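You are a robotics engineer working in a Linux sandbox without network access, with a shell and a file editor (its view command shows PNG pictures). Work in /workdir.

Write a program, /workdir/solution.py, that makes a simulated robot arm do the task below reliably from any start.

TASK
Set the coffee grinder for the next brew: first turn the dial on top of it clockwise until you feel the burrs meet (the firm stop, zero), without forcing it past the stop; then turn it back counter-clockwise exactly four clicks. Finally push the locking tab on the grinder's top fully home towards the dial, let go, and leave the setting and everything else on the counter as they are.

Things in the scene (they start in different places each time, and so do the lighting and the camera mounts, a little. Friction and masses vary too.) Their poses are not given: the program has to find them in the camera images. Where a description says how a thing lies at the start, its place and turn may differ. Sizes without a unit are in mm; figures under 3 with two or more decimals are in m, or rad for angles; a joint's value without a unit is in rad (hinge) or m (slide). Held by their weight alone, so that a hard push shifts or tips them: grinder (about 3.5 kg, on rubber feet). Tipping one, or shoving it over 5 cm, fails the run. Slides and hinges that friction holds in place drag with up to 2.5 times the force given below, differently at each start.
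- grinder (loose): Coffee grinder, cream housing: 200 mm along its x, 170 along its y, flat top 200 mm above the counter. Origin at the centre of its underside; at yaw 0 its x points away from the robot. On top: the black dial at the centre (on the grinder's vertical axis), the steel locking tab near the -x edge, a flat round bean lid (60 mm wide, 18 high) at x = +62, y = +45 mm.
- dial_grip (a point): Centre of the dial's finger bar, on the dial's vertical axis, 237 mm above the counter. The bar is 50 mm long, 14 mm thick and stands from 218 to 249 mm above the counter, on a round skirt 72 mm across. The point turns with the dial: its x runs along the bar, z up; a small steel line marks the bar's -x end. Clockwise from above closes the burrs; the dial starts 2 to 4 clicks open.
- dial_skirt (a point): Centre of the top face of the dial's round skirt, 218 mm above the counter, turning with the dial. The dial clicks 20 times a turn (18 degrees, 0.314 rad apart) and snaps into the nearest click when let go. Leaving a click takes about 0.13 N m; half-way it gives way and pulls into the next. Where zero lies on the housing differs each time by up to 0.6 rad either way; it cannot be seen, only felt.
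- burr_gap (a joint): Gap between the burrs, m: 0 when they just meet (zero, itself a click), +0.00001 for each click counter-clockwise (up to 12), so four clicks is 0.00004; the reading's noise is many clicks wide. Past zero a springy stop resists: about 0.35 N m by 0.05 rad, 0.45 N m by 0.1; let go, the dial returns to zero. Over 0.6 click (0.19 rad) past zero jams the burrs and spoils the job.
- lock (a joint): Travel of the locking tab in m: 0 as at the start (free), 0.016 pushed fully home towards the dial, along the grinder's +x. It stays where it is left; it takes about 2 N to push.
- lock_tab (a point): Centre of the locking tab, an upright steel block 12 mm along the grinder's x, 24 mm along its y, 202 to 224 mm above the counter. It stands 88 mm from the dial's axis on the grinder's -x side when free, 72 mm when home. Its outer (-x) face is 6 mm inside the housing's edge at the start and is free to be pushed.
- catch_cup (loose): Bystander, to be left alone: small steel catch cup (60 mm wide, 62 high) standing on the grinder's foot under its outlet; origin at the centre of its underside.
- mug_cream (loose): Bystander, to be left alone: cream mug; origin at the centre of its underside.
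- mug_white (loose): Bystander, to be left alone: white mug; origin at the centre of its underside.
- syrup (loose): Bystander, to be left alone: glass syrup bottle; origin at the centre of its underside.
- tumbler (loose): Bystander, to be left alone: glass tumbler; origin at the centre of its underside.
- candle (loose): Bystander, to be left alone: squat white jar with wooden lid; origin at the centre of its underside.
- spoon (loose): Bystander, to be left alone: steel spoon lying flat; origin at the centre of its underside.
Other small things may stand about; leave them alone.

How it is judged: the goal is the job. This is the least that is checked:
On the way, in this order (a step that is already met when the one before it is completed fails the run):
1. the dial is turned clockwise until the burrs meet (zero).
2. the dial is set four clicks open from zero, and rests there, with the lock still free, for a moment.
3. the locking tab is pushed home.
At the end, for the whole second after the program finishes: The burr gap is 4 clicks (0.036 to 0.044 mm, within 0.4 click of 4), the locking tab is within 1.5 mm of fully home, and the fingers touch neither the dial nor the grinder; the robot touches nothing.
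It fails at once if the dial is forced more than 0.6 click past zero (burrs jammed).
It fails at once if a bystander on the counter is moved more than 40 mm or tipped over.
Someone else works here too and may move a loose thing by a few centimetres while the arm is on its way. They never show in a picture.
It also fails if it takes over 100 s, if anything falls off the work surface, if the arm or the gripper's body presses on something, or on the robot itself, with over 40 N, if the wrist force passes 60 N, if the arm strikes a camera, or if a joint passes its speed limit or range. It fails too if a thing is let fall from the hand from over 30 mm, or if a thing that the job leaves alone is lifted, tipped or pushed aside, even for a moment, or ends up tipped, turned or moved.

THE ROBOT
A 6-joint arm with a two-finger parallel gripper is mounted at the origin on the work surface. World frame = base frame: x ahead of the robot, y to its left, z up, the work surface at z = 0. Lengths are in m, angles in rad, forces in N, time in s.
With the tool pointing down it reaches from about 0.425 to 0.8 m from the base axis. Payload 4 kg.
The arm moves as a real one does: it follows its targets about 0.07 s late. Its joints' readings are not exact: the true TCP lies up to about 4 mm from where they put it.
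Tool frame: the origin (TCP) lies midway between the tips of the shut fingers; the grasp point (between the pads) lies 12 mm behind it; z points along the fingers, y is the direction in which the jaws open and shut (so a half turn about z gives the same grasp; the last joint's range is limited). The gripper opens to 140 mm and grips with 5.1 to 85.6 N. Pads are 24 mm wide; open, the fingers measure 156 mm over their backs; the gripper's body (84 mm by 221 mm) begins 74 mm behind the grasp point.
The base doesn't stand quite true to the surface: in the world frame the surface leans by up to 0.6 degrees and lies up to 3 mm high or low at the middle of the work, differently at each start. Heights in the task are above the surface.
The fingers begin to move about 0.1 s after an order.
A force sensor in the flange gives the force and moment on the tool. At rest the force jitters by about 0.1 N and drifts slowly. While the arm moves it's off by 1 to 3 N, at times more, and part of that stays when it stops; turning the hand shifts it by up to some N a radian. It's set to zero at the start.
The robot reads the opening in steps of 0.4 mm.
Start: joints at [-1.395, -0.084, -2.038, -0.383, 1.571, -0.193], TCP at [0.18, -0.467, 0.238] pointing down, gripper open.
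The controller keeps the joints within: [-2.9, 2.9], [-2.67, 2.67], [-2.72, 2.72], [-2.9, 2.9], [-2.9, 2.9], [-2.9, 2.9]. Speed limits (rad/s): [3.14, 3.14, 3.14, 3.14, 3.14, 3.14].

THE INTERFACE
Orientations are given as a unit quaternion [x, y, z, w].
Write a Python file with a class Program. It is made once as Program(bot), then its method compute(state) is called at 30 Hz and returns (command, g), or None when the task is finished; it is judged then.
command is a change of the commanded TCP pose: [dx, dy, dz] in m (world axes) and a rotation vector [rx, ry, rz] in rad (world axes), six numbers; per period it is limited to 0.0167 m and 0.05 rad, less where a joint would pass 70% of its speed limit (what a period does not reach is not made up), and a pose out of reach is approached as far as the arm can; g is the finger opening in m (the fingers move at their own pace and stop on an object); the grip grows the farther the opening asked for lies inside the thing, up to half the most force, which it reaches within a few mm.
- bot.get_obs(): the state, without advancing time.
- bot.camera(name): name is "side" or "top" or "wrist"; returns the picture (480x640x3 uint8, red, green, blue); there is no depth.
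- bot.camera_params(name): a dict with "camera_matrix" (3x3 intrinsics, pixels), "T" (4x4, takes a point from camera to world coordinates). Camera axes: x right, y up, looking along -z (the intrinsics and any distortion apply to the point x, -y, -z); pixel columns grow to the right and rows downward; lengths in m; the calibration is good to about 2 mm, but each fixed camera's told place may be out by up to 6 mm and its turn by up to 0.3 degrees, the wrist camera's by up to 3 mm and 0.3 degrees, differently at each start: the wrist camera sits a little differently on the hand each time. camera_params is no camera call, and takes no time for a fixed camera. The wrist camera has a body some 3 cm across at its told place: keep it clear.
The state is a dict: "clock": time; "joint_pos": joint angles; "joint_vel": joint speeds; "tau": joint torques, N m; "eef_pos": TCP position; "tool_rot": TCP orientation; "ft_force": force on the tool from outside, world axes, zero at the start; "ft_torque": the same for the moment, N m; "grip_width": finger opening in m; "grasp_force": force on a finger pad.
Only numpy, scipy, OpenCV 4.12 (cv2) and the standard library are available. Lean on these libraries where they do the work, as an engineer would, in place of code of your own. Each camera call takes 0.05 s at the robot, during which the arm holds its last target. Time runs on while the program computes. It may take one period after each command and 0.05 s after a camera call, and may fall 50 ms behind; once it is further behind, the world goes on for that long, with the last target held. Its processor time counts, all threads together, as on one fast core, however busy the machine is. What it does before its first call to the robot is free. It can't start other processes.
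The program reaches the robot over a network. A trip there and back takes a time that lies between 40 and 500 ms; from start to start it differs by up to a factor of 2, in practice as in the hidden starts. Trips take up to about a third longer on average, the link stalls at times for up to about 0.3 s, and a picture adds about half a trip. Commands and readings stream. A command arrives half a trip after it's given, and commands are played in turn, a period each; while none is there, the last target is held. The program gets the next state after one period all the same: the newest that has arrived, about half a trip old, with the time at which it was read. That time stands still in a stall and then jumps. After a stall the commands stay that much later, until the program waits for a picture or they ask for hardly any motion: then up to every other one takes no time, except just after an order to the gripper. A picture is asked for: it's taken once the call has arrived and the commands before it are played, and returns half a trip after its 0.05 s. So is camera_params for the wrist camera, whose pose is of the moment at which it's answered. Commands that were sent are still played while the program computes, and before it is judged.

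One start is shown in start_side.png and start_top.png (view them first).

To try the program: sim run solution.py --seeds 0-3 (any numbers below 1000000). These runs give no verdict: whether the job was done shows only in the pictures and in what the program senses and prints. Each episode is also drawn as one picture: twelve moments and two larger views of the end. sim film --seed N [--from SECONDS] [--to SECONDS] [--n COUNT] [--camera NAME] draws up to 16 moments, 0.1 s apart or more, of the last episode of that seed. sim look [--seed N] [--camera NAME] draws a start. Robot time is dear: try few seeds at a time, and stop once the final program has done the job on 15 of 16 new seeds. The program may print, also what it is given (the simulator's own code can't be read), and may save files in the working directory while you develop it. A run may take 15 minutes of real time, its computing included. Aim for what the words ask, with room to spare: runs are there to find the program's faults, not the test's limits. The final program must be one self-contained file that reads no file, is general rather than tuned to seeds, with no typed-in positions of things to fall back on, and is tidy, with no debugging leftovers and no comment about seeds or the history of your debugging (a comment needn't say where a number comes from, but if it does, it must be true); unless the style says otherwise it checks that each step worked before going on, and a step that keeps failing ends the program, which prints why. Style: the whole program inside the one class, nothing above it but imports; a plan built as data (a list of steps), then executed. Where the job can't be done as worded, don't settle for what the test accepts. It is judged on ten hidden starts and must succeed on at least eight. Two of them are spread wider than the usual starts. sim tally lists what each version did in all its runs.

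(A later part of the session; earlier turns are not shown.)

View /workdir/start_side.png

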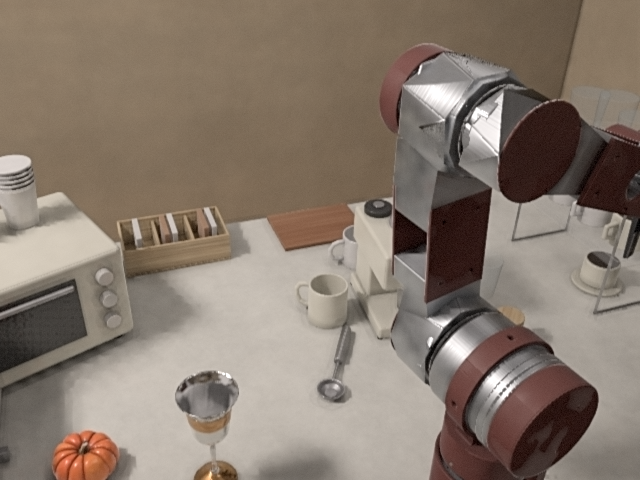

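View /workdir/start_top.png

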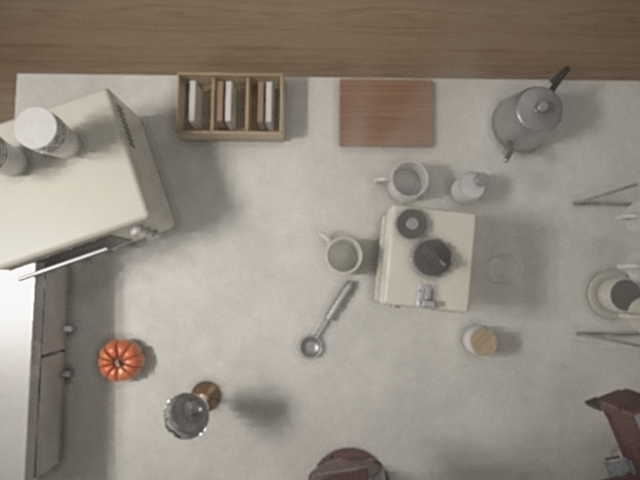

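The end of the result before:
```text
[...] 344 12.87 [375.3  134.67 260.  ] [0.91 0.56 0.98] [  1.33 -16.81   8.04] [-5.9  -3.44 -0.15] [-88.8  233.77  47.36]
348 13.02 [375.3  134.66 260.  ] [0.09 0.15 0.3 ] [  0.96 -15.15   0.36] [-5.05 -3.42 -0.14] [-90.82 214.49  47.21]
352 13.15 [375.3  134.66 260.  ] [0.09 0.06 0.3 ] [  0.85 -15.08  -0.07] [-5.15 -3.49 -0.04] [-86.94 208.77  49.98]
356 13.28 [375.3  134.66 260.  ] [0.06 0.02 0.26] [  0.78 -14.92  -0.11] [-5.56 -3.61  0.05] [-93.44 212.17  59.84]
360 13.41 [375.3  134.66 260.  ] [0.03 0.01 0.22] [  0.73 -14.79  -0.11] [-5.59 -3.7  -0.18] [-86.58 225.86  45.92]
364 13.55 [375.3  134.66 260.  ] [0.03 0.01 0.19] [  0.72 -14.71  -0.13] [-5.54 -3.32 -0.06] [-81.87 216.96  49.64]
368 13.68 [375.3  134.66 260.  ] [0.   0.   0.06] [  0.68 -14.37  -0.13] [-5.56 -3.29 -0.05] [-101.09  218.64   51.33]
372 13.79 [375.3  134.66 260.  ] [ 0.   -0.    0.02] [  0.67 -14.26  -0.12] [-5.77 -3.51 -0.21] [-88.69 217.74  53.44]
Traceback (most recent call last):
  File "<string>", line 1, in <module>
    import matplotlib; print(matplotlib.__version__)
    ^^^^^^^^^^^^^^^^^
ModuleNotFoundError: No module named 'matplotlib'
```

```bash
cd /workdir; cat > solution.py <<'E'
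import cv2
import numpy as np
from scipy.ndimage import gaussian_filter1d, map_coordinates
from scipy.optimize import least_squares
from scipy.spatial.transform import Rotation


class Program:
    class Failed(Exception):
        """A step's check did not pass."""

    RATE = 30
    CLICK = np.pi / 10
    SKIRT_Z, SKIRT_R = 0.218, 0.036
    LID_AT, LID_R, LID_KNOB_R = np.array([0.062, 0.045]), 0.030, 0.012
    BAR_TOP_Z, BAR_THICKNESS = 0.249, 0.014
    TRAVEL_Z, SURVEY_Z, HOVER_Z, GRIP_Z, PUSH_Z = 0.36, 0.32, 0.275, 0.228, 0.211

    def __init__(self, bot):
        self.bot = bot
        wrist = bot.camera_params("wrist")
        self.state = bot.get_obs()
        self.wrist_matrix = wrist["camera_matrix"]
        self.mount = np.linalg.inv(self.tool_pose()) @ wrist["T"]
        self.pos = np.array(self.state["eef_pos"], float)
        self.rot = Rotation.from_quat(self.state["tool_rot"])
        self.opening = self.state["grip_width"]
        self.centre = None
        self.lift = 0.0
        self.script = self.execute()

    def compute(self, state):
        self.state = state
        return next(self.script, None)

    @staticmethod
    def wrap(angle):
        return (angle + np.pi) % (2 * np.pi) - np.pi

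    @staticmethod
    def heading(angle):
        return np.stack([np.cos(angle), np.sin(angle)], -1)

    @staticmethod
    def turn2d(angle):
        return Rotation.from_euler("z", angle).as_matrix()[:2, :2]

    def tool_pose(self):
        pose = np.eye(4)
        pose[:3, :3] = Rotation.from_quat(self.state["tool_rot"]).as_matrix()
        pose[:3, 3] = self.state["eef_pos"]
        return pose

    # motion
    def send(self, pos, rot):
        command = np.r_[pos - self.pos, (rot * self.rot.inv()).as_rotvec()]
        self.pos, self.rot = pos, rot
        return command, self.opening

    def hold(self, seconds):
        for _ in range(round(seconds * self.RATE)):
            yield np.zeros(6), self.opening

    def move(self, xy, z, yaw, speed=0.12, turn_speed=0.8, least=0.8):
        start, rot0 = self.pos, self.rot
        shift = np.r_[xy, z] - start
        turn = (Rotation.from_euler("xz", [np.pi, yaw]) * rot0.inv()).as_rotvec()
        seconds = max(least, np.linalg.norm(shift) / speed, np.linalg.norm(turn) / turn_speed)
        count = int(np.ceil(seconds * self.RATE))
        for t in np.arange(1, count + 1) / count:
            u = t ** 3 * (10 - 15 * t + 6 * t * t)
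            yield self.send(start + u * shift, Rotation.from_rotvec(u * turn) * rot0)

    def settle(self, wait=0.2, span=0.2):
        self.bot.camera_params("wrist")
        yield from self.hold(1 / self.RATE)
        begin = self.state["clock"] + wait
        readings = {}
        while self.state["clock"] < begin + span or len(readings) < 3:
            yield from self.hold(1 / self.RATE)
            if self.state["clock"] >= begin:
                readings[self.state["clock"]] = np.r_[self.state["ft_force"], self.state["ft_torque"]]
        return np.mean(list(readings.values()), 0)

    # vision
    def view(self, name):
        grey = cv2.cvtColor(self.bot.camera(name), cv2.COLOR_RGB2GRAY)
        if name == "wrist":
            self.state = self.bot.get_obs()
            matrix, pose = self.wrist_matrix, self.tool_pose() @ self.mount
        else:
            params = self.bot.camera_params(name)
            matrix, pose = params["camera_matrix"], params["T"]
        return np.log(grey.astype(np.float32) + 10), matrix, pose

    @staticmethod
    def sample(view, xy, z):
        image, matrix, pose = view
        points = np.concatenate([xy, np.full(xy.shape[:-1] + (1,), z)], -1)
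        pixels = ((points - pose[:3, 3]) @ pose[:3, :3] * [1, -1, -1]) @ matrix.T
        rows, cols = pixels[..., 1] / pixels[..., 2], pixels[..., 0] / pixels[..., 2]
        return map_coordinates(image, [rows, cols], order=1, cval=np.nan)

    def match_top(self, view, around, half, cell=0.003):
        def grid(reach):
            ticks = np.arange(-round(reach / cell), round(reach / cell) + 1) * cell
            return np.stack(np.meshgrid(ticks, ticks), -1)
        patch, area = grid(0.105), grid(half) + around
        ground = self.sample(view, area, self.SKIRT_Z + self.lift)
        ground = np.nan_to_num(ground, nan=np.nanmedian(ground)).astype(np.float32)
        best = (-1.0, None, None)
        for yaw in np.arange(-np.pi, np.pi, 0.07):
            local = patch @ self.turn2d(yaw)
            to_dial, to_lid = np.linalg.norm(local, axis=-1), np.linalg.norm(local - self.LID_AT, axis=-1)
            dark = (to_dial < self.SKIRT_R) | ((to_lid < self.LID_R) & (to_lid > self.LID_KNOB_R))
            scores = cv2.matchTemplate(ground, (~dark).astype(np.float32), cv2.TM_CCOEFF_NORMED)
            _, score, _, (col, row) = cv2.minMaxLoc(scores)
            if score > best[0]:
                best = (score, area[row + len(patch) // 2, col + len(patch) // 2], yaw)
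        return best

    def fit_rim(self, view, centre, radius):
        step = 0.0002
        rays = self.heading(np.linspace(0, 2 * np.pi, 180, endpoint=False))
        circle = np.r_[centre, radius]
        for reach in (0.007, 0.003, 0.0016):
            radii = circle[2] + np.arange(-reach, reach, step)
            profiles = self.sample(view, circle[:2] + rays[:, None] * radii[:, None], self.SKIRT_Z + self.lift)
            rise = gaussian_filter1d(np.nan_to_num(profiles), 2, axis=1, order=1, mode="nearest")
            peaks = (rise[:, 1:-1] > rise[:, :-2]) & (rise[:, 1:-1] >= rise[:, 2:])
            peaks &= rise[:, 1:-1] > np.maximum(0.025, 0.35 * rise.max(1, keepdims=True))
            wall_hidden = rays @ (view[2][:2, 3] - circle[:2]) < circle[2] + 0.01
            usable = peaks.any(1) & wall_hidden & np.isfinite(profiles).all(1)
            if usable.sum() < 40:
                raise self.Failed("too little of a rim is in view")
            points = (circle[:2] + rays * radii[peaks.argmax(1) + 1, None])[usable]
            fit = least_squares(lambda c: np.linalg.norm(points - c[:2], axis=1) - c[2],
                                circle, loss="cauchy", f_scale=reach / 6, x_scale=0.001)
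            circle = fit.x
        self.dbg = (points, fit.fun)
        if np.sum(np.abs(fit.fun) < 0.0005) < 40 or abs(circle[2] / radius - 1) > 0.08:
            raise self.Failed("a rim does not fit a circle of its size")
        return circle[:2], circle[2]

    def find_line(self, view, centre):
        angles = np.arange(-np.pi, np.pi, 0.005)
        along = self.heading(angles)[:, None] * np.linspace(-0.023, -0.013, 12)[:, None]
        across = self.heading(angles + np.pi / 2)[:, None]
        def strip(*offsets):
            return np.mean([self.sample(view, centre + along + o * across, self.BAR_TOP_Z + self.lift) for o in offsets], 0)
        ridge = strip(-0.001, 0, 0.001) - np.maximum(strip(-0.004, -0.003), strip(0.003, 0.004))
        ridge = gaussian_filter1d(np.nan_to_num(ridge).mean(1), 6, mode="wrap")
        self.dbg2 = ridge
        if ridge.max() < 0.15:
            raise self.Failed("the steel line on the dial is not visible")
        return angles[ridge.argmax()]
E
cat > t1.py <<'E'
import pickle,glob,cv2,numpy as np,time
from solution import Program
np.set_printoptions(precision=2,suppress=True,linewidth=170)
P=Program.__new__(Program); P.lift=0
for k,f in enumerate(sorted(glob.glob('dev/p1_*'))):
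    log,shots=pickle.load(open(f,'rb'))
    mk=lambda s:(np.log(cv2.cvtColor(s[1],cv2.COLOR_RGB2GRAY).astype('f4')+10),s[2]['camera_matrix'],s[2]['T'])
    t=time.process_time(); r=P.match_top(mk(shots[0]),np.array([.58,0]),.45); print(r,time.process_time()-t)
    for s in [s for s in shots if s[0]=='wrist'][:3]:
        v=mk(s); t=time.process_time()
        sc,c,y=P.match_top(v,r[1],.2)
        c1,r1=P.fit_rim(v,c,.036); d1=P.dbg[1]
        c2,r2=P.fit_rim(v,c+P.turn2d(y)@P.LID_AT,.03); d2=P.dbg[1]
        b=P.find_line(v,c1)
        h=v[2][2,3]-.218
        print(round(sc,2),c*1e3,round(y,2),c1*1e3,np.array([r1,r2,np.linalg.norm(c1-c2)])*1e3,'dz',h*1e3*(1-np.array([.0357/r1,.0297/r2,.07661/np.linalg.norm(c1-c2)])),'yaw %.3f bar %.3f ridge %.2f'%(np.arctan2(*(c2-c1)[::-1])-np.arctan2(45,62),b,P.dbg2.max()),[(len(d),int((abs(d)<.0005).sum())) for d in (d1,d2)],round(time.process_time()-t,2))
E
python3 t1.py
```

```text
(0.7423955798149109, array([0.49, 0.16]), np.float64(0.28840734641019905)) 0.745052914
0.76 [481. 159.] 0.29 [480.21 159.66] [35.36 28.84 76.17] dz [-3.19 -9.89 -1.9 ] yaw 0.261 bar 1.213 ridge 0.58 [(154, 138), (124, 103)] 0.42
0.67 [481. 156.] 0.29 [480.17 159.16] [35.39 28.79 76.09] dz [-2.27 -8.18 -1.78] yaw 0.259 bar 1.213 ridge 0.57 [(155, 143), (124, 109)] 0.47
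Traceback (most recent call last):
  File "/workdir/t1.py", line 12, in <module>
    c1,r1=P.fit_rim(v,c,.036); d1=P.dbg[1]
          ~~~~~~~~~^^^^^^^^^^
  File "/workdir/solution.py", line 142, in fit_rim
    raise self.Failed("a rim does not fit a circle of its size")
solution.Program.Failed: a rim does not fit a circle of its size
```

```bash
cd /workdir; cat > t2.py <<'E'
import pickle,glob,cv2,numpy as np,time
from solution import Program
np.set_printoptions(precision=2,suppress=True,linewidth=170)
P=Program.__new__(Program); P.lift=0
rows=[]
for k,f in enumerate(sorted(glob.glob('dev/p1_*'))):
    log,shots=pickle.load(open(f,'rb'))
    mk=lambda s:(np.log(cv2.cvtColor(s[1],cv2.COLOR_RGB2GRAY).astype('f4')+10),s[2]['camera_matrix'],s[2]['T'])
    r=P.match_top(mk(shots[0]),np.array([.58,0]),.45); row=[]
    for s in [s for s in shots if s[0]=='wrist'][:3]:
        v=mk(s)
        sc,c,y=P.match_top(v,r[1],.2); print(sc,c,y)
        t=np.arange(-.06,.12,.0003); G=np.stack(np.meshgrid(t,t),-1)+c
        im=cv2.cvtColor(np.clip((np.nan_to_num(P.sample(v,G,.218))-2.8)*90,0,255).astype('u1'),cv2.COLOR_GRAY2BGR)
        for cc,rr in ((c,.036),(c+P.turn2d(y)@P.LID_AT,.03)):
            try: print(np.hstack(P.fit_rim(v,cc,rr))*1e3)
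            except P.Failed as e: print(e)
            for p,d in zip(*P.dbg): cv2.circle(im,tuple(np.round((p-c+.06)/.0003).astype(int)),1,(0,255,0) if abs(d)<.0005 else (0,0,255),-1)
        row.append(im)
    rows.append(np.hstack(row))
cv2.imwrite('m.png',np.vstack(rows))
E
python3 t2.py
```

View /workdir/m.png

```text
0.7638676762580872 [0.48 0.16] 0.28840734641019905
[480.21 159.66  35.36]
[528.19 218.81  28.84]
0.6659973859786987 [0.48 0.16] 0.28840734641019905
[480.17 159.16  35.39]
[528.23 218.15  28.79]
0.521304726600647 [0.54 0.21] -3.0715926535897933
a rim does not fit a circle of its size
a rim does not fit a circle of its size
0.7676762342453003 [0.52 0.02] 0.3584073464101989
[523.6   23.82  35.05]
[563.66  87.24  28.62]
0.7227959036827087 [0.52 0.02] 0.3584073464101989
[523.63  23.48  34.99]
[563.57  86.71  28.31]
0.529374897480011 [0.56 0.08] -2.6515926535897942
a rim does not fit a circle of its size
a rim does not fit a circle of its size
```

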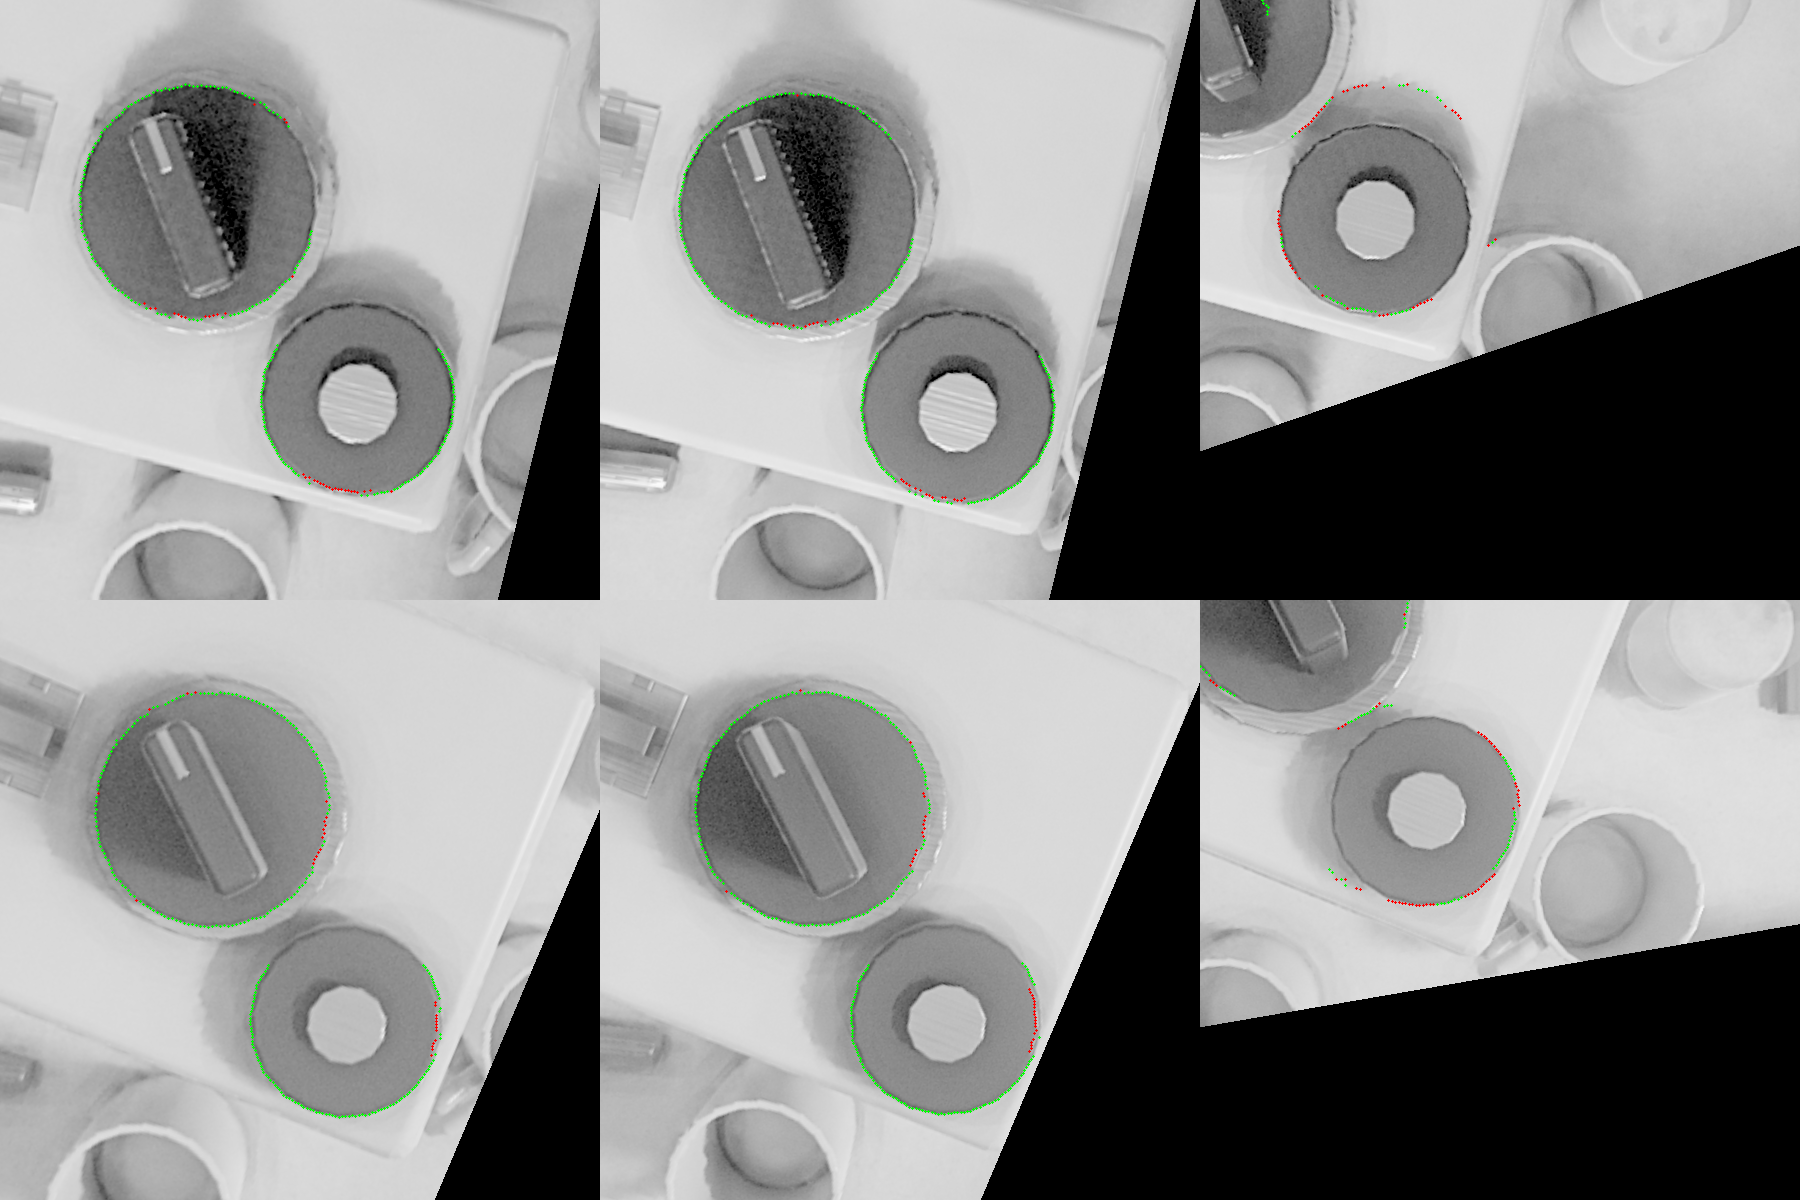

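```bash
cd /workdir; python3 - <<'E'
s=open('solution.py').read()
s=s.replace("def match_top(self, view, around, half, cell=0.003):","def match_top(self, view, around, half, yaws, cell=0.003):")
s=s.replace("for yaw in np.arange(-np.pi, np.pi, 0.07):","for yaw in yaws:")
s=s.replace("ground = self.sample(view, area, self.SKIRT_Z + self.lift)","ground = np.exp(self.sample(view, area, self.SKIRT_Z + self.lift))")
s+='''
    def tool_yaw(self):
        matrix = self.rot.as_matrix()
        return np.arctan2(matrix[1, 0], matrix[0, 0])

    def rest(self):
        wrench = yield from self.settle(wait=0.4)
        self.pos = np.array(self.state["eef_pos"], float)
        self.rot = Rotation.from_quat(self.state["tool_rot"])
        return wrench

    def measure(self):
        view = self.view("wrist")
        score, centre, yaw = self.match_top(view, self.centre, 0.19, self.yaw + np.arange(-0.6, 0.61, 0.1))
        if score < 0.45:
            raise self.Failed("the grinder's top is not in the wrist picture")
        lid, _ = self.fit_rim(view, centre + self.turn2d(yaw) @ self.LID_AT, self.LID_R)
        self.centre, radius = self.fit_rim(view, centre, self.SKIRT_R)
        self.yaw = self.wrap(np.arctan2(*(lid - self.centre)[::-1]) - np.arctan2(*self.LID_AT[::-1]))
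        self.bar = self.find_line(view, self.centre)
        self.seen_lift = view[2][2, 3] - (view[2][2, 3] - self.SKIRT_Z - self.lift) * 0.0354 / radius - self.SKIRT_Z
        print('  meas', round(score, 2), self.centre * 1e3, round(radius * 1e3, 2), 'lift', round(self.seen_lift * 1e3, 1), 'yaw', round(self.yaw, 3), 'bar', round(self.bar, 3))

    def travel(self, xy, z, yaw):
        def polar(p, turn):
            return np.r_[np.hypot(*p[:2]), np.arctan2(p[1], p[0]), p[2], turn]
        start, end = polar(self.pos, self.tool_yaw()), polar(np.r_[xy, z], yaw)
        count = int(self.RATE * max(1.0, np.abs(end - start).max() / 0.5))
        for t in np.arange(1, count + 1) / count:
            radius, azimuth, height, turn = start + (end - start) * t ** 3 * (10 - 15 * t + 6 * t * t)
            yield self.send(np.r_[radius * self.heading(azimuth), height], Rotation.from_euler("xz", [np.pi, turn]))
'''
open('solution.py','w').write(s)
E
cat > exp1.py <<'E'

Base=Program
class Program(Base):
    def compute(s,st):
        s.log.append((st,s.pos.copy(),s.tool_yaw(),s.tag))
        return Base.compute(s,st)
    log=[]; tag=''; shots=[]
    def view(s,n):
        v=Base.view(s,n); s.shots.append((n,v)); return v
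    def execute(s):
        import pickle
        np.set_printoptions(precision=2,suppress=True,linewidth=170)
        s.log=[]; s.shots=[]
        try: yield from s.go()
        except s.Failed as e: print('FAIL',e)
        pickle.dump((s.log,s.shots),open(f'dev/e1_{s.centre[0]:.3f}_{s.centre[1]:.3f}.pkl','wb'))
    def go(s):
        sc,s.centre,s.yaw=s.match_top(s.view('top'),np.array([.58,0]),.45,np.arange(-1.6,1.6,.08)); print(sc,s.centre,s.yaw)
        yield from s.move(s.pos[:2],s.TRAVEL_Z,s.tool_yaw())
        yield from s.travel(s.centre,s.SURVEY_Z,s.yaw)
        yield from s.rest(); s.measure(); s.lift=s.seen_lift
        c=s.centre; b=s.bar; a=b-1.26
        yield from s.move(c,s.HOVER_Z+s.lift,a); wa=yield from s.rest(); s.measure(); ca=s.centre
        yield from s.move(c,s.HOVER_Z+s.lift,b); wb=yield from s.rest(); s.measure(); cb=s.centre
        e=np.linalg.solve(s.turn2d(a)-s.turn2d(b),ca-cb); print('e',e*1e3,wa,wb)
        c=cb-s.turn2d(b)@e; b=s.bar
        s.opening=0.0
        z=s.BAR_TOP_Z+s.lift+.007
        yield from s.move(c,z,b); yield from s.hold(.7); w0=yield from s.settle()
        s.tag='touch'
        while z>s.BAR_TOP_Z+s.lift-.008:
            z-=.0007
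            yield from s.move(c,z,b,least=.1); w=(yield from s.settle(.1,.1))-w0
            if w[2]>2.5: break
        print('touch lift',(s.state['eef_pos'][2]-s.BAR_TOP_Z)*1e3,(z-s.BAR_TOP_Z)*1e3,w)
        yield from s.move(c,s.HOVER_Z,b); s.opening=.05; yield from s.hold(.8)
        z=s.GRIP_Z+s.lift
        yield from s.move(c,z,b,speed=.04); w0=yield from s.settle(.4); s.view('wrist')
        def rep(t):
            w=(yield from s.settle(.3))-w0; M=s.turn2d(s.tool_yaw())
            print(t,'F',w[:2]@M,round(w[2],1),'T',round(w[5],3),'dp',(s.state['eef_pos'][:2]-s.pos[:2])@M*1e3,round(s.state['grip_width']*1e3,1),round(s.state['grasp_force'],1))
        s.tag='close'
        for g in (.018,.015,.014,.013,.012,.010,.006):
            s.opening=g; yield from s.hold(.2); yield from rep(g)
        s.view('wrist'); s.tag='stiff'
        for d in ([0,.4],[0,0],[0,-.4],[0,0],[.4,0],[0,0],[-.4,0],[0,0]):
            yield from s.move(c+s.turn2d(b)@np.array(d)*1e-3,z,b,least=.2); yield from rep(d)
        s.tag='cw'; y=b
        while abs(s.state['ft_torque'][2]-w0[5])<.36 and y>b-1.4:
            y-=.12/30
            yield s.send(s.pos,Rotation.from_euler('xz',[np.pi,y]))
        yield from rep('stop'); print((y-b)/s.CLICK); s.view('wrist')
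        n=round((b-y)/s.CLICK); s.tag='ccw'
        yield from s.move(c,z,b+(4-n)*s.CLICK,turn_speed=.35); yield from rep('set')
        s.opening=.05; yield from s.hold(.6); yield from rep('open')
        s.opening=.14
        yield from s.move(c,s.HOVER_Z+s.lift,s.tool_yaw()); yield from s.rest(); s.measure(); print('clicks',(s.bar-b)/s.CLICK+n)
        s.opening=0; ex=s.heading(s.yaw); s.tag='tab'
        yield from s.move(c-.116*ex,s.HOVER_Z+s.lift,s.yaw); z=s.PUSH_Z+s.lift
        yield from s.move(c-.116*ex,z,s.yaw,speed=.05); w0=yield from s.settle(.4); s.view('wrist')
        for x in np.r_[np.arange(-.108,-.093,.002),np.arange(-.093,-.085,.0007)]:
            yield from s.move(c+x*ex,z,s.yaw,least=.2); w=(yield from s.settle(.15,.15))-w0
            print(round(x*1e3,1),round((s.state['eef_pos'][:2]-c)@ex*1e3,2),w[:2]@s.turn2d(s.yaw),round(w[2],1))
            if -w[:2]@ex>7.5: break
        s.view('wrist')
        yield from s.move(c-.11*ex,z,s.yaw); yield from s.move(c-.11*ex,.27,s.yaw); yield from s.rest(); s.view('wrist')
E
cat solution.py exp1.py > run_exp.py; sim run run_exp.py --seeds 2-3
```

```text
seed 2: ran (6.71 s, 0.19 s of it while the program computed)
  peaks (forces smoothed over 0.04 s; joint_speed as a share of its limit): {'wrist_N': 5.02, 'joint_speed': 0.31}
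  printed:
    0.6764411926269531 [0.58 0.08] 0.0800000000000014
    FAIL a rim does not fit a circle of its size
seed 3: ran (8.32 s, 0.11 s of it while the program computed)
  peaks (forces smoothed over 0.04 s; joint_speed as a share of its limit): {'wrist_N': 1.14, 'joint_speed': 0.47}
  printed:
    0.7057048082351685 [ 0.53 -0.14] 0.0800000000000014
      meas 0.65 [ 531.78 -137.47] 34.57 lift -6.8 yaw 0.054 bar 0.528
    FAIL a rim does not fit a circle of its size
seed 2 drawn, picture: /workdir/pics/film_5_2.png
seed 3 drawn, picture: /workdir/pics/film_5_3.png
2 run
```

```bash
cd /workdir; cat > t2.py <<'E'
import pickle,glob,cv2,numpy as np,time,sys
from solution import Program
np.set_printoptions(precision=2,suppress=True,linewidth=170)
P=Program.__new__(Program); P.lift=0
row=[]
for k,f in enumerate(sorted(glob.glob('dev/e1_*'))):
    log,shots=pickle.load(open(f,'rb'))
    r=P.match_top(shots[0][1],np.array([.58,0]),.45,np.arange(-1.6,1.6,.08))
    for n,v in shots[1:]:
        sc,c,y=P.match_top(v,r[1],.19,r[2]+np.arange(-.6,.61,.1)); print(sc,c,y)
        t=np.arange(-.06,.12,.0003); G=np.stack(np.meshgrid(t,t),-1)+c
        im=cv2.cvtColor(np.clip((np.nan_to_num(P.sample(v,G,.218))-2.8)*90,0,255).astype('u1'),cv2.COLOR_GRAY2BGR)
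        for cc,rr in ((c,.036),(c+P.turn2d(y)@P.LID_AT,.03)):
            try: print(np.hstack(P.fit_rim(v,cc,rr))*1e3)
            except P.Failed as e: print(e)
            for p,d in zip(*P.dbg): cv2.circle(im,tuple(np.round((p-c+.06)/.0003).astype(int)),1,(0,255,0) if abs(d)<.0005 else (0,0,255),-1)
        row.append(np.vstack([im,cv2.cvtColor(cv2.resize((np.exp(v[0])-10).astype('u1'),(600,450)),cv2.COLOR_GRAY2BGR)]))
cv2.imwrite('m.png',np.hstack(row))
E
python3 t2.py
```

View /workdir/m.png

```text
0.6478631496429443 [ 0.54 -0.14] 0.18000000000000127
[ 531.78 -137.47   34.57]
[590.01 -90.24  28.34]
0.46618860960006714 [ 0.53 -0.15] 0.18000000000000127
a rim does not fit a circle of its size
[588.24 -92.31  28.18]
0.6585875749588013 [0.58 0.08] 0.18000000000000127
a rim does not fit a circle of its size
[631.95 132.31  28.37]
```

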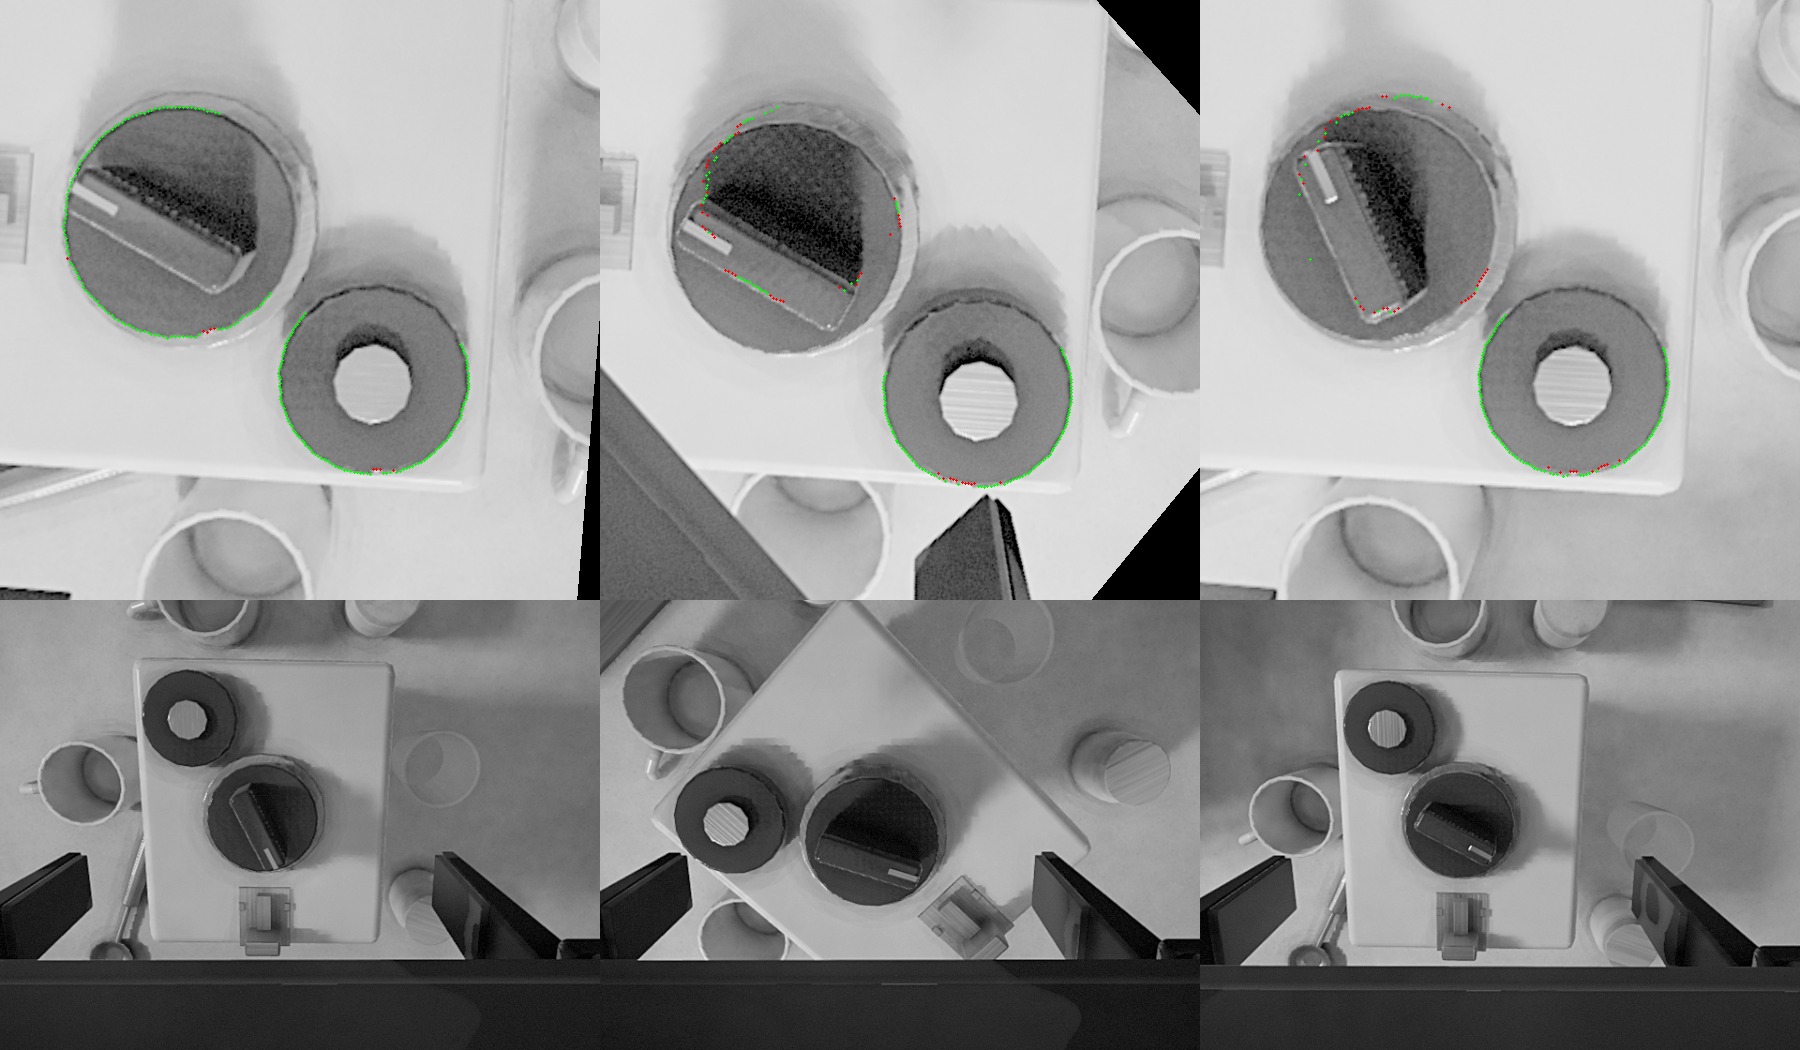

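```bash
cd /workdir; python3 - <<'E'
s=open('solution.py').read()
a=s.index("    def match_top"); b=s.index("    def find_line")
s=s[:a]+'''    @staticmethod
    def grid(reach, cell):
        ticks = np.arange(-round(reach / cell), round(reach / cell) + 1) * cell
        return np.stack(np.meshgrid(ticks, ticks), -1)

    def ground(self, view, area):
        image = self.sample(view, area, self.SKIRT_Z + self.lift)
        if np.isnan(image).all():
            raise self.Failed("the place looked for is outside the picture")
        return np.nan_to_num(image, nan=np.nanmedian(image)).astype(np.float32)

    def match_top(self, view, around, reach, yaws):
        patch, area = self.grid(0.12, 0.004), self.grid(reach + 0.12, 0.004) + around
        ground = np.exp(self.ground(view, area))
        best = (-1.0, None, None)
        for yaw in yaws:
            local = patch @ self.turn2d(yaw)
            to_dial, to_lid = np.linalg.norm(local, axis=-1), np.linalg.norm(local - self.LID_AT, axis=-1)
            dark = (to_dial < self.SKIRT_R) | ((to_lid < self.LID_R) & (to_lid > self.LID_KNOB_R))
            housing = (np.abs(local) < self.HOUSING_HALF - 0.008).all(-1) & (local[..., 0] > -0.06)
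            scores = cv2.matchTemplate(ground, (~dark).astype(np.float32), cv2.TM_CCOEFF_NORMED,
                                       mask=housing.astype(np.uint8))
            _, score, _, (col, row) = cv2.minMaxLoc(np.nan_to_num(scores, posinf=0, neginf=0))
            if score > best[0]:
                best = (score, area[row + len(patch) // 2, col + len(patch) // 2], yaw)
        return best

    def vote_rim(self, view, around, radius):
        cell = 0.0005
        patch, area = self.grid(1.1 * radius, cell), self.grid(1.1 * radius + 0.015, cell) + around
        ground = cv2.GaussianBlur(self.ground(view, area), (0, 0), 1.0)
        slope = np.dstack(np.gradient(ground)[::-1])
        slope /= np.linalg.norm(slope, axis=-1, keepdims=True) + 0.1
        distance = np.linalg.norm(patch, axis=-1, keepdims=True) + 1e-9
        best = (-1.0, None)
        for size in radius * np.arange(0.92, 1.041, 0.015):
            ring = np.exp(-0.5 * ((distance - size) / cell) ** 2)
            votes = cv2.matchTemplate(slope, (patch / distance * ring / ring.sum()).astype(np.float32), cv2.TM_CCORR)
            _, score, _, (col, row) = cv2.minMaxLoc(votes)
            if score > best[0]:
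                best = (score, np.r_[area[row + len(patch) // 2, col + len(patch) // 2], size])
        self.dbg3 = best
        return best[1]

    def fit_rim(self, view, around, radius):
        rays = self.heading(np.linspace(0, 2 * np.pi, 180, endpoint=False))
        circle = self.vote_rim(view, around, radius)
        for reach in (0.002, 0.0014):
            radii = circle[2] + np.arange(-reach, reach, 0.0001)
            profiles = self.sample(view, circle[:2] + rays[:, None] * radii[:, None], self.SKIRT_Z + self.lift)
            rise = gaussian_filter1d(np.nan_to_num(profiles), 3, axis=1, order=1, mode="nearest")
            wall_hidden = rays @ (view[2][:2, 3] - circle[:2]) < circle[2] + 0.01
            usable = (rise.max(1) > 0.012) & wall_hidden & np.isfinite(profiles).all(1)
            if usable.sum() < 50:
                raise self.Failed("too little of a rim is in view")
            points = (circle[:2] + rays * radii[rise.argmax(1), None])[usable]
            fit = least_squares(lambda c: np.linalg.norm(points - c[:2], axis=1) - c[2],
                                circle, loss="cauchy", f_scale=0.0003, x_scale=0.001)
            circle = fit.x
        self.dbg = (points, fit.fun)
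        if np.mean(np.abs(fit.fun) < 0.0005) < 0.5:
            raise self.Failed("a rim does not fit a circle")
        return circle[:2], circle[2]

'''+s[b:]
s=s.replace("    SKIRT_Z,","    HOUSING_HALF = np.array([0.100, 0.085])\n    SKIRT_Z,",1).replace("self.centre, 0.19,","self.centre, 0.08,")
open('solution.py','w').write(s)
E
sed -i 's/np.array(\[.58,0\]),.45/np.array([.58,0]),.35/' exp1.py
cat > t2.py <<'E'
import pickle,glob,cv2,numpy as np,time,sys
from solution import Program
np.set_printoptions(precision=2,suppress=True,linewidth=170)
P=Program.__new__(Program); P.lift=0
row=[]
mk=lambda s:(s[0],(np.log(cv2.cvtColor(s[1],cv2.COLOR_RGB2GRAY).astype('f4')+10),s[2]['camera_matrix'],s[2]['T']))
for k,f in enumerate(sorted(glob.glob('dev/[ep]1_*'))):
    log,shots=pickle.load(open(f,'rb'))
    if 'p1' in f: shots=[mk(s) for s in shots if s[0]!='side'][:4]
    t=time.process_time();r=P.match_top(shots[0][1],np.array([.58,0]),.35,np.arange(-1.6,1.6,.08)); print(r,time.process_time()-t)
    for n,v in shots[1:]:
        t0=time.process_time()
        sc,c,y=P.match_top(v,r[1],.08,r[2]+np.arange(-.6,.61,.1)); print(' ',round(sc,2),c*1e3,round(y,2),end=' ')
        t=np.arange(-.06,.12,.0004); G=np.stack(np.meshgrid(t,t),-1)+c
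        im=cv2.cvtColor(np.clip((np.nan_to_num(P.sample(v,G,.218))-2.8)*90,0,255).astype('u1'),cv2.COLOR_GRAY2BGR)
        for cc,rr in ((c,.036),(c+P.turn2d(y)@P.LID_AT,.03)):
            try: print(np.hstack(P.fit_rim(v,cc,rr))*1e3,round(P.dbg3[0],2),round(np.mean(abs(P.dbg[1])<.0005),2),end=' ')
            except P.Failed as e: print(e)
            for p,d in zip(*P.dbg): cv2.circle(im,tuple(np.round((p-c+.06)/.0004).astype(int)),1,(0,255,0) if abs(d)<.0005 else (0,0,255),-1)
        row.append(im); print(round(time.process_time()-t0,2))
while len(row)%4: row.append(row[0]*0)
cv2.imwrite('m.png',np.vstack([np.hstack(row[i:i+4]) for i in range(0,len(row),4)]))
E
python3 t2.py
```

View /workdir/m.png

```text
(0.8558136224746704, array([ 0.53, -0.14]), np.float64(0.0800000000000014)) 0.9901876999999999
  0.84 [ 532. -140.] 0.08 [ 531.81 -137.44   34.56] 0.58 0.96 [590.   -90.2   28.28] 0.58 0.97 0.44
  0.75 [ 532. -144.] 0.08 [ 530.69 -138.55   34.51] 0.6 0.98 [588.24 -92.22  28.15] 0.55 0.96 0.4
(0.8238838315010071, array([0.58, 0.08]), np.float64(0.0800000000000014)) 1.0279936450000005
  0.81 [576.  84.] 0.08 [573.17  85.38  34.68] 0.51 0.83 [631.94 132.35  28.34] 0.57 0.98 0.41
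(0.8455432653427124, array([0.49, 0.16]), np.float64(0.24000000000000155)) 1.0293058220000004
  0.84 [480. 160.] 0.24 [480.23 159.67  35.34] 0.58 0.92 [528.18 218.93  28.82] 0.58 0.98 0.38
  0.82 [480. 156.] 0.24 [480.18 159.19  35.38] 0.57 0.95 [528.21 218.24  28.76] 0.56 0.98 0.37
  0.7 [480. 160.] 0.24 [482.16 158.71  35.35] 0.42 0.91 [530.27 218.86  28.7 ] 0.56 0.98 0.34
(0.8501368165016174, array([0.52, 0.03]), np.float64(0.4000000000000017)) 0.9558121650000002
  0.82 [520.  20.] 0.4 [523.63  23.8   35.03] 0.47 0.89 [563.72  87.22  28.62] 0.5 1.0 0.31
  0.82 [520.  20.] 0.4 [523.68  23.46  34.96] 0.48 0.93 [563.67  86.63  28.37] 0.5 0.99 0.33
  0.68 [524.  20.] 0.4 [523.62  22.5   34.86] 0.41 0.92 [563.44  87.12  28.3 ] 0.52 0.98 0.32
```

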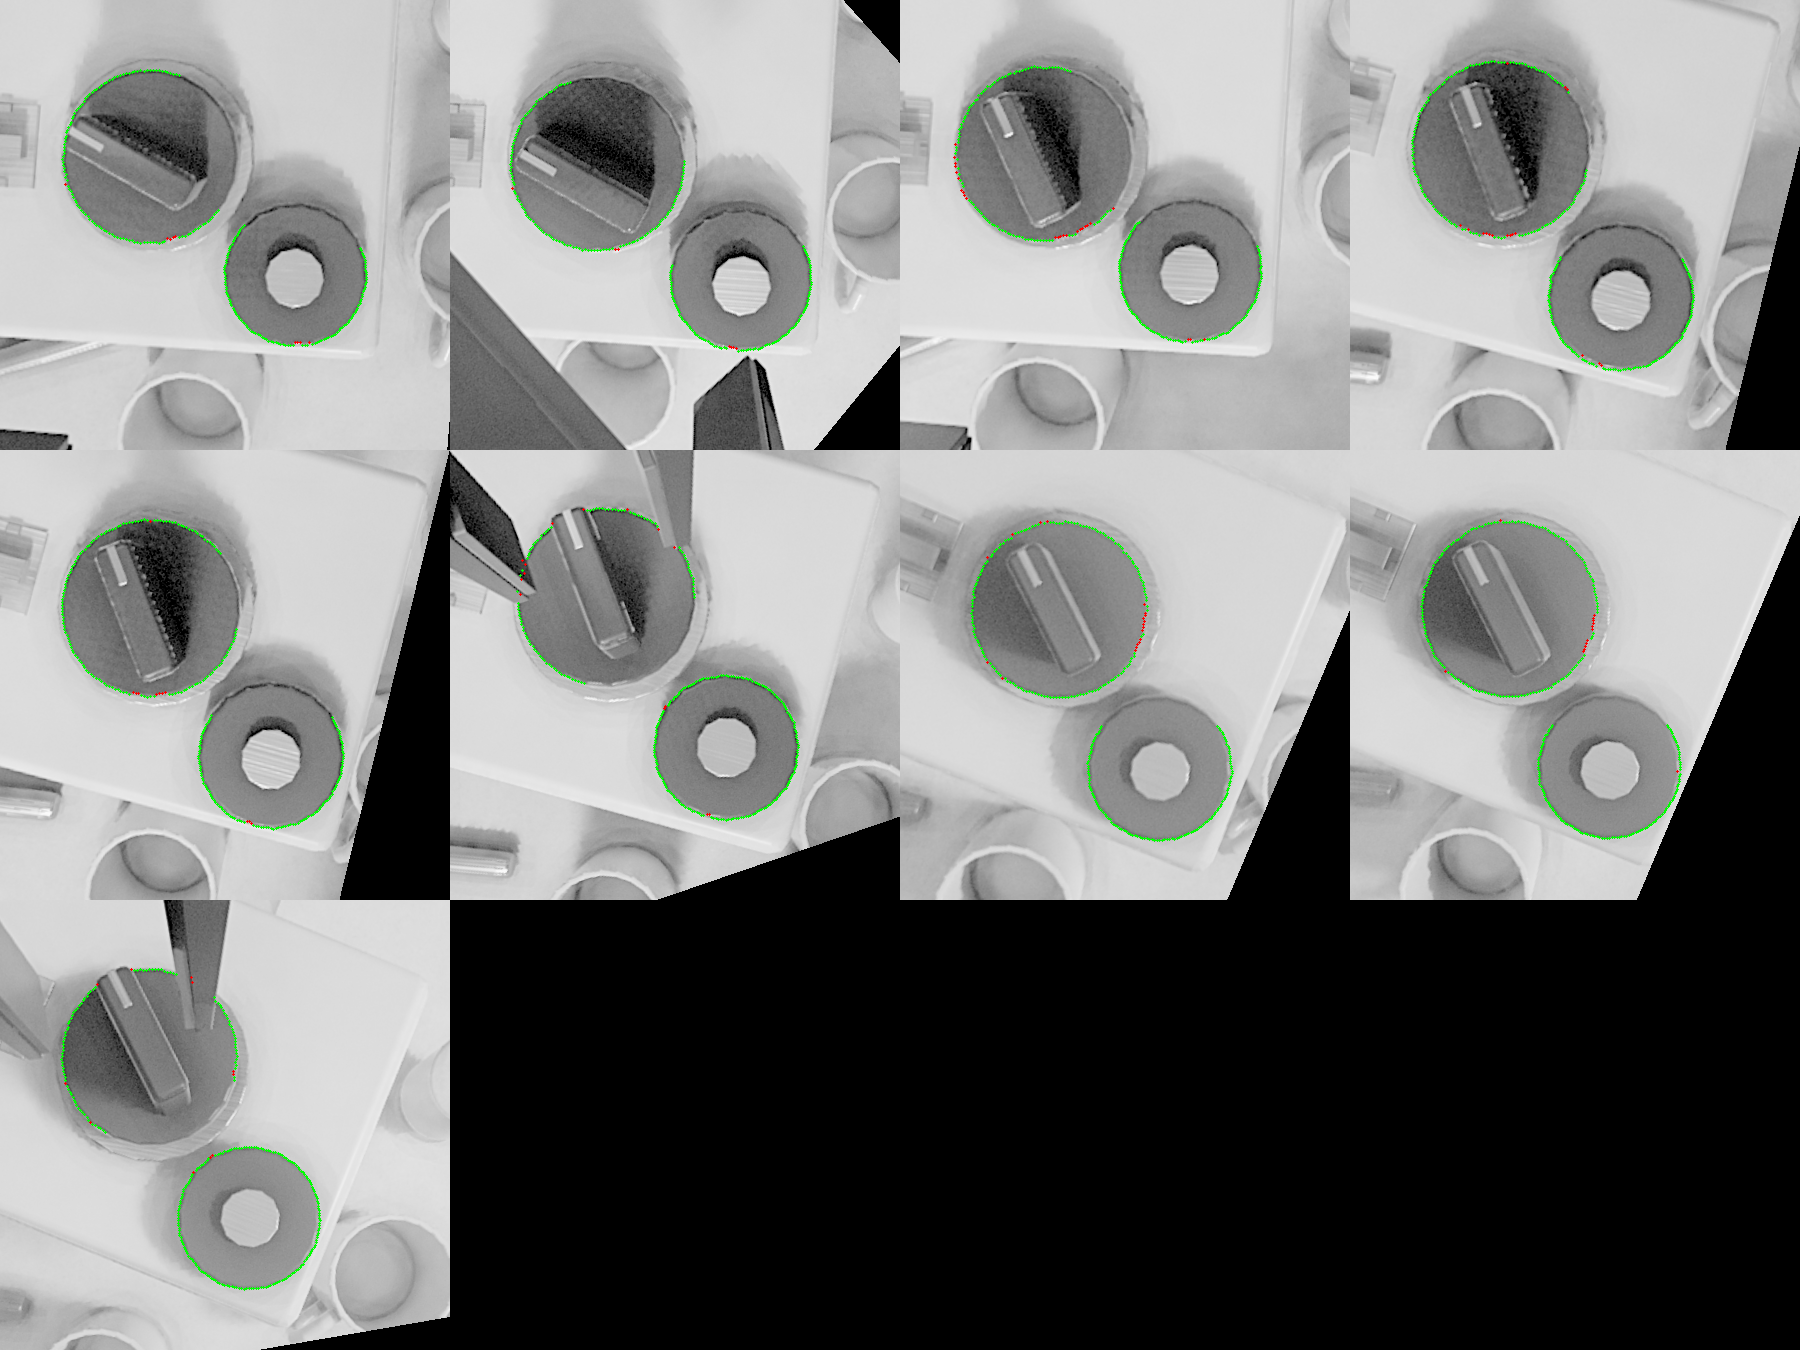

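```bash
cd /workdir; sed -i 's/0.0354 \/ radius/0.035 \/ radius/' solution.py; rm dev/e1_*; cat solution.py exp1.py > run_exp.py; sim run run_exp.py --seeds 2-3
```

```text
seed 2: ran (72.86 s, 1.97 s of it while the program computed)
  peaks (forces smoothed over 0.04 s; joint_speed as a share of its limit): {'wrist_N': 16.27, 'joint_speed': 0.47}
  printed:
    0.8238838315010071 [0.58 0.08] 0.0800000000000014
      meas 0.81 [573.18  85.36] 34.65 lift -2.9 yaw 0.046 bar 1.148
      meas 0.82 [571.96  85.79] 35.05 lift -2.6 yaw 0.043 bar 1.148
      meas 0.79 [574.83  85.14] 35.0 lift -2.9 yaw 0.064 bar 1.143
    e [-1.69 -1.84] [-0.41  1.06 -0.29  0.03  0.01 -0.01] [-1.37  1.38 -0.41  0.04  0.01  0.01]
    touch lift -2.5654352047959628 -3.6184663413959814 [-3.83  0.63  6.77  0.03  0.91  0.01]
    0.018 F [0.05 0.05] 0.1 T -0.0 dp [-0.06 -0.11] 17.9 0.0
    0.015 F [0.11 0.05] 0.2 T 0.0 dp [-0.06 -0.11] 15.0 0.0
    0.014 F [ 0.04 -0.37] 0.2 T 0.01 dp [-0.07 -0.16] 13.9 1.7
    0.013 F [ 0.26 -0.27] 0.4 T 0.011 dp [-0.07 -0.14] 13.9 36.4
    0.012 F [-0.12 -0.28] 0.2 T 0.008 dp [-0.07 -0.15] 13.9 42.8
    0.01 F [-0.07 -0.08] 0.3 T 0.01 dp [-0.06 -0.15] 13.9 42.8
    0.006 F [ 0.06 -0.09] 0.5 T 0.009 dp [-0.07 -0.15] 13.9 42.8
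    [0, 0.4] F [ 1.64 -3.61] 0.2 T 0.015 dp [-0.14 -0.39] 13.9 42.8
    [0, 0] F [ 2.07 -4.98] -0.9 T 0.013 dp [-0.15  0.04] 13.9 42.8
    [0, -0.4] F [-0.4   0.15] 2.4 T 0.0 dp [-0.03  0.22] 13.9 42.8
    [0, 0] F [-0.7   0.56] 4.6 T -0.0 dp [-0.04 -0.15] 13.9 42.8
    [0.4, 0] F [-0.58 -0.39] 3.7 T 0.008 dp [-0.44 -0.13] 13.9 42.8
    [0, 0] F [-2.04 -0.07] 3.9 T -0.004 dp [ 0.02 -0.14] 13.9 42.8
    [-0.4, 0] F [ 1.15 -3.79] 2.0 T 0.003 dp [ 0.27 -0.01] 13.9 42.8
    [0, 0] F [ 2.61 -4.  ] 0.8 T 0.013 dp [-0.17 -0.01] 13.9 42.8
    stop F [ 2.49 -3.06] 4.8 T 0.43 dp [ 0.02 -0.15] 13.9 42.9
    -3.3358876072061294
    set F [-1.58 -1.  ] 5.0 T 0.006 dp [-0.01 -0.05] 13.9 42.8
    open F [0.44 0.37] -0.2 T 0.013 dp [-0.15  1.56] 50.0 0.0
      meas 0.8 [575.38  85.48] 35.0 lift -2.9 yaw 0.071 bar 1.458
    clicks 4.002676141478919
    -108.0 -107.58 [-0.01 -0.13] -0.0
    -106.0 -105.97 [-3.12 -0.19] 1.8
    -104.0 -103.66 [-2.88 -0.07] 1.9
    -102.0 -101.83 [-2.69 -0.03] 1.9
    -100.0 -99.7 [-2.68 -0.18] 1.8
    -98.0 -97.81 [-2.95 -0.49] 1.7
    -96.0 -95.69 [-2.46 -0.75] 1.7
    -94.0 -93.8 [-2.82 -0.78] 1.5
    -93.0 -92.79 [-2.96 -0.96] 1.5
    -92.3 -92.09 [-3.25 -1.01] 1.6
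    -91.6 -91.38 [-3.06 -1.08] 1.6
    -90.9 -90.69 [-3.2  -0.92] 1.2
    -90.2 -90.01 [-4.41 -1.04] 2.1
    -89.5 -89.73 [-14.07  -1.29] 8.3
seed 3: ran (71.65 s, 1.99 s of it while the program computed)
  peaks (forces smoothed over 0.04 s; joint_speed as a share of its limit): {'wrist_N': 13.1, 'joint_speed': 0.47}
  printed:
    0.8558136224746704 [ 0.53 -0.14] 0.0800000000000014
      meas 0.84 [ 531.81 -137.45] 34.57 lift -3.5 yaw 0.054 bar 0.528
      meas 0.76 [ 530.07 -137.6 ] 35.04 lift -3.3 yaw 0.05 bar 0.498
      meas 0.81 [ 531.21 -136.99] 34.94 lift -3.9 yaw 0.057 bar 0.518
    e [ 0.61 -0.91] [-0.67 -0.25 -0.22  0.    0.02 -0.  ] [-1.78 -0.38 -0.05  0.02  0.03  0.  ]
    touch lift -5.241860703834311 -6.330642347378651 [-2.73  1.25  6.63  0.33  0.65  0.01]
    0.018 F [-0.08  0.23] 0.0 T -0.002 dp [ 0.   -0.08] 17.9 0.0
    0.015 F [-0.04  0.07] -0.1 T -0.003 dp [ 0.   -0.09] 15.0 0.0
    0.014 F [-0.25  0.45] 0.3 T 0.003 dp [ 0.02 -0.05] 13.9 0.6
    0.013 F [-0.26  0.57] 0.2 T 0.009 dp [ 0.01 -0.05] 13.9 36.0
    0.012 F [-0.22  0.39] 0.2 T 0.007 dp [ 0.01 -0.06] 13.9 42.8
    0.01 F [-0.25  0.36] 0.3 T 0.004 dp [ 0.01 -0.06] 13.9 42.8
    0.006 F [-0.21  0.36] 0.3 T 0.007 dp [ 0.01 -0.06] 13.9 42.8
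    [0, 0.4] F [ 0.91 -1.4 ] 1.2 T 0.011 dp [-0.04 -0.35] 13.9 42.8
    [0, 0] F [ 1.76 -2.83] -0.2 T 0.002 dp [-0.04  0.06] 13.9 42.8
    [0, -0.4] F [-1.77  2.67] 5.0 T 0.004 dp [0.07 0.22] 13.9 42.8
    [0, 0] F [-1.83  3.13] 5.2 T 0.004 dp [ 0.07 -0.18] 13.9 42.8
    [0.4, 0] F [-2.18  3.34] 5.5 T 0.003 dp [-0.32 -0.19] 13.9 42.8
    [0, 0] F [-1.99  3.38] 5.5 T 0.004 dp [ 0.08 -0.19] 13.9 42.8
    [-0.4, 0] F [-1.21  2.78] 5.5 T 0.001 dp [ 0.44 -0.17] 13.9 42.8
    [0, 0] F [-1.48  2.91] 5.5 T -0.002 dp [ 0.05 -0.17] 13.9 42.8
    stop F [-2.36 -0.21] 5.3 T 0.429 dp [ 0.2  -0.22] 13.9 42.9
    -3.3231552117587775
    set F [-0.87  3.84] 5.5 T -0.003 dp [ 0.01 -0.15] 13.9 42.8
    open F [-0.39  0.25] -0.4 T 0.002 dp [-0.07 -0.04] 50.0 0.0
      meas 0.81 [ 531.33 -136.67] 34.97 lift -3.7 yaw 0.063 bar 0.823
    clicks 3.970845152860541
    -108.0 -107.73 [-0.42  0.07] -0.1
    -106.0 -106.11 [-2.97  1.17] 0.8
    -104.0 -103.91 [-2.85  1.4 ] 0.6
    -102.0 -102.03 [-2.96  1.56] -0.5
    -100.0 -99.89 [-2.72  1.64] -0.8
    -98.0 -97.96 [-2.76  1.63] -1.5
    -96.0 -95.84 [-2.58  1.39] -1.7
    -94.0 -93.89 [-2.62  1.59] -1.7
    -93.0 -92.91 [-2.74  1.73] -1.7
    -92.3 -92.18 [-2.8   1.71] -1.5
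    -91.6 -91.49 [-2.93  1.61] -1.4
    -90.9 -90.78 [-2.83  1.92] -1.2
    -90.2 -90.11 [-3.44  2.28] -0.6
    -89.5 -89.88 [-11.1    5.58] 5.0
seed 2 drawn, picture: /workdir/pics/film_7_2.png
seed 3 drawn, picture: /workdir/pics/film_7_3.png
2 run
```

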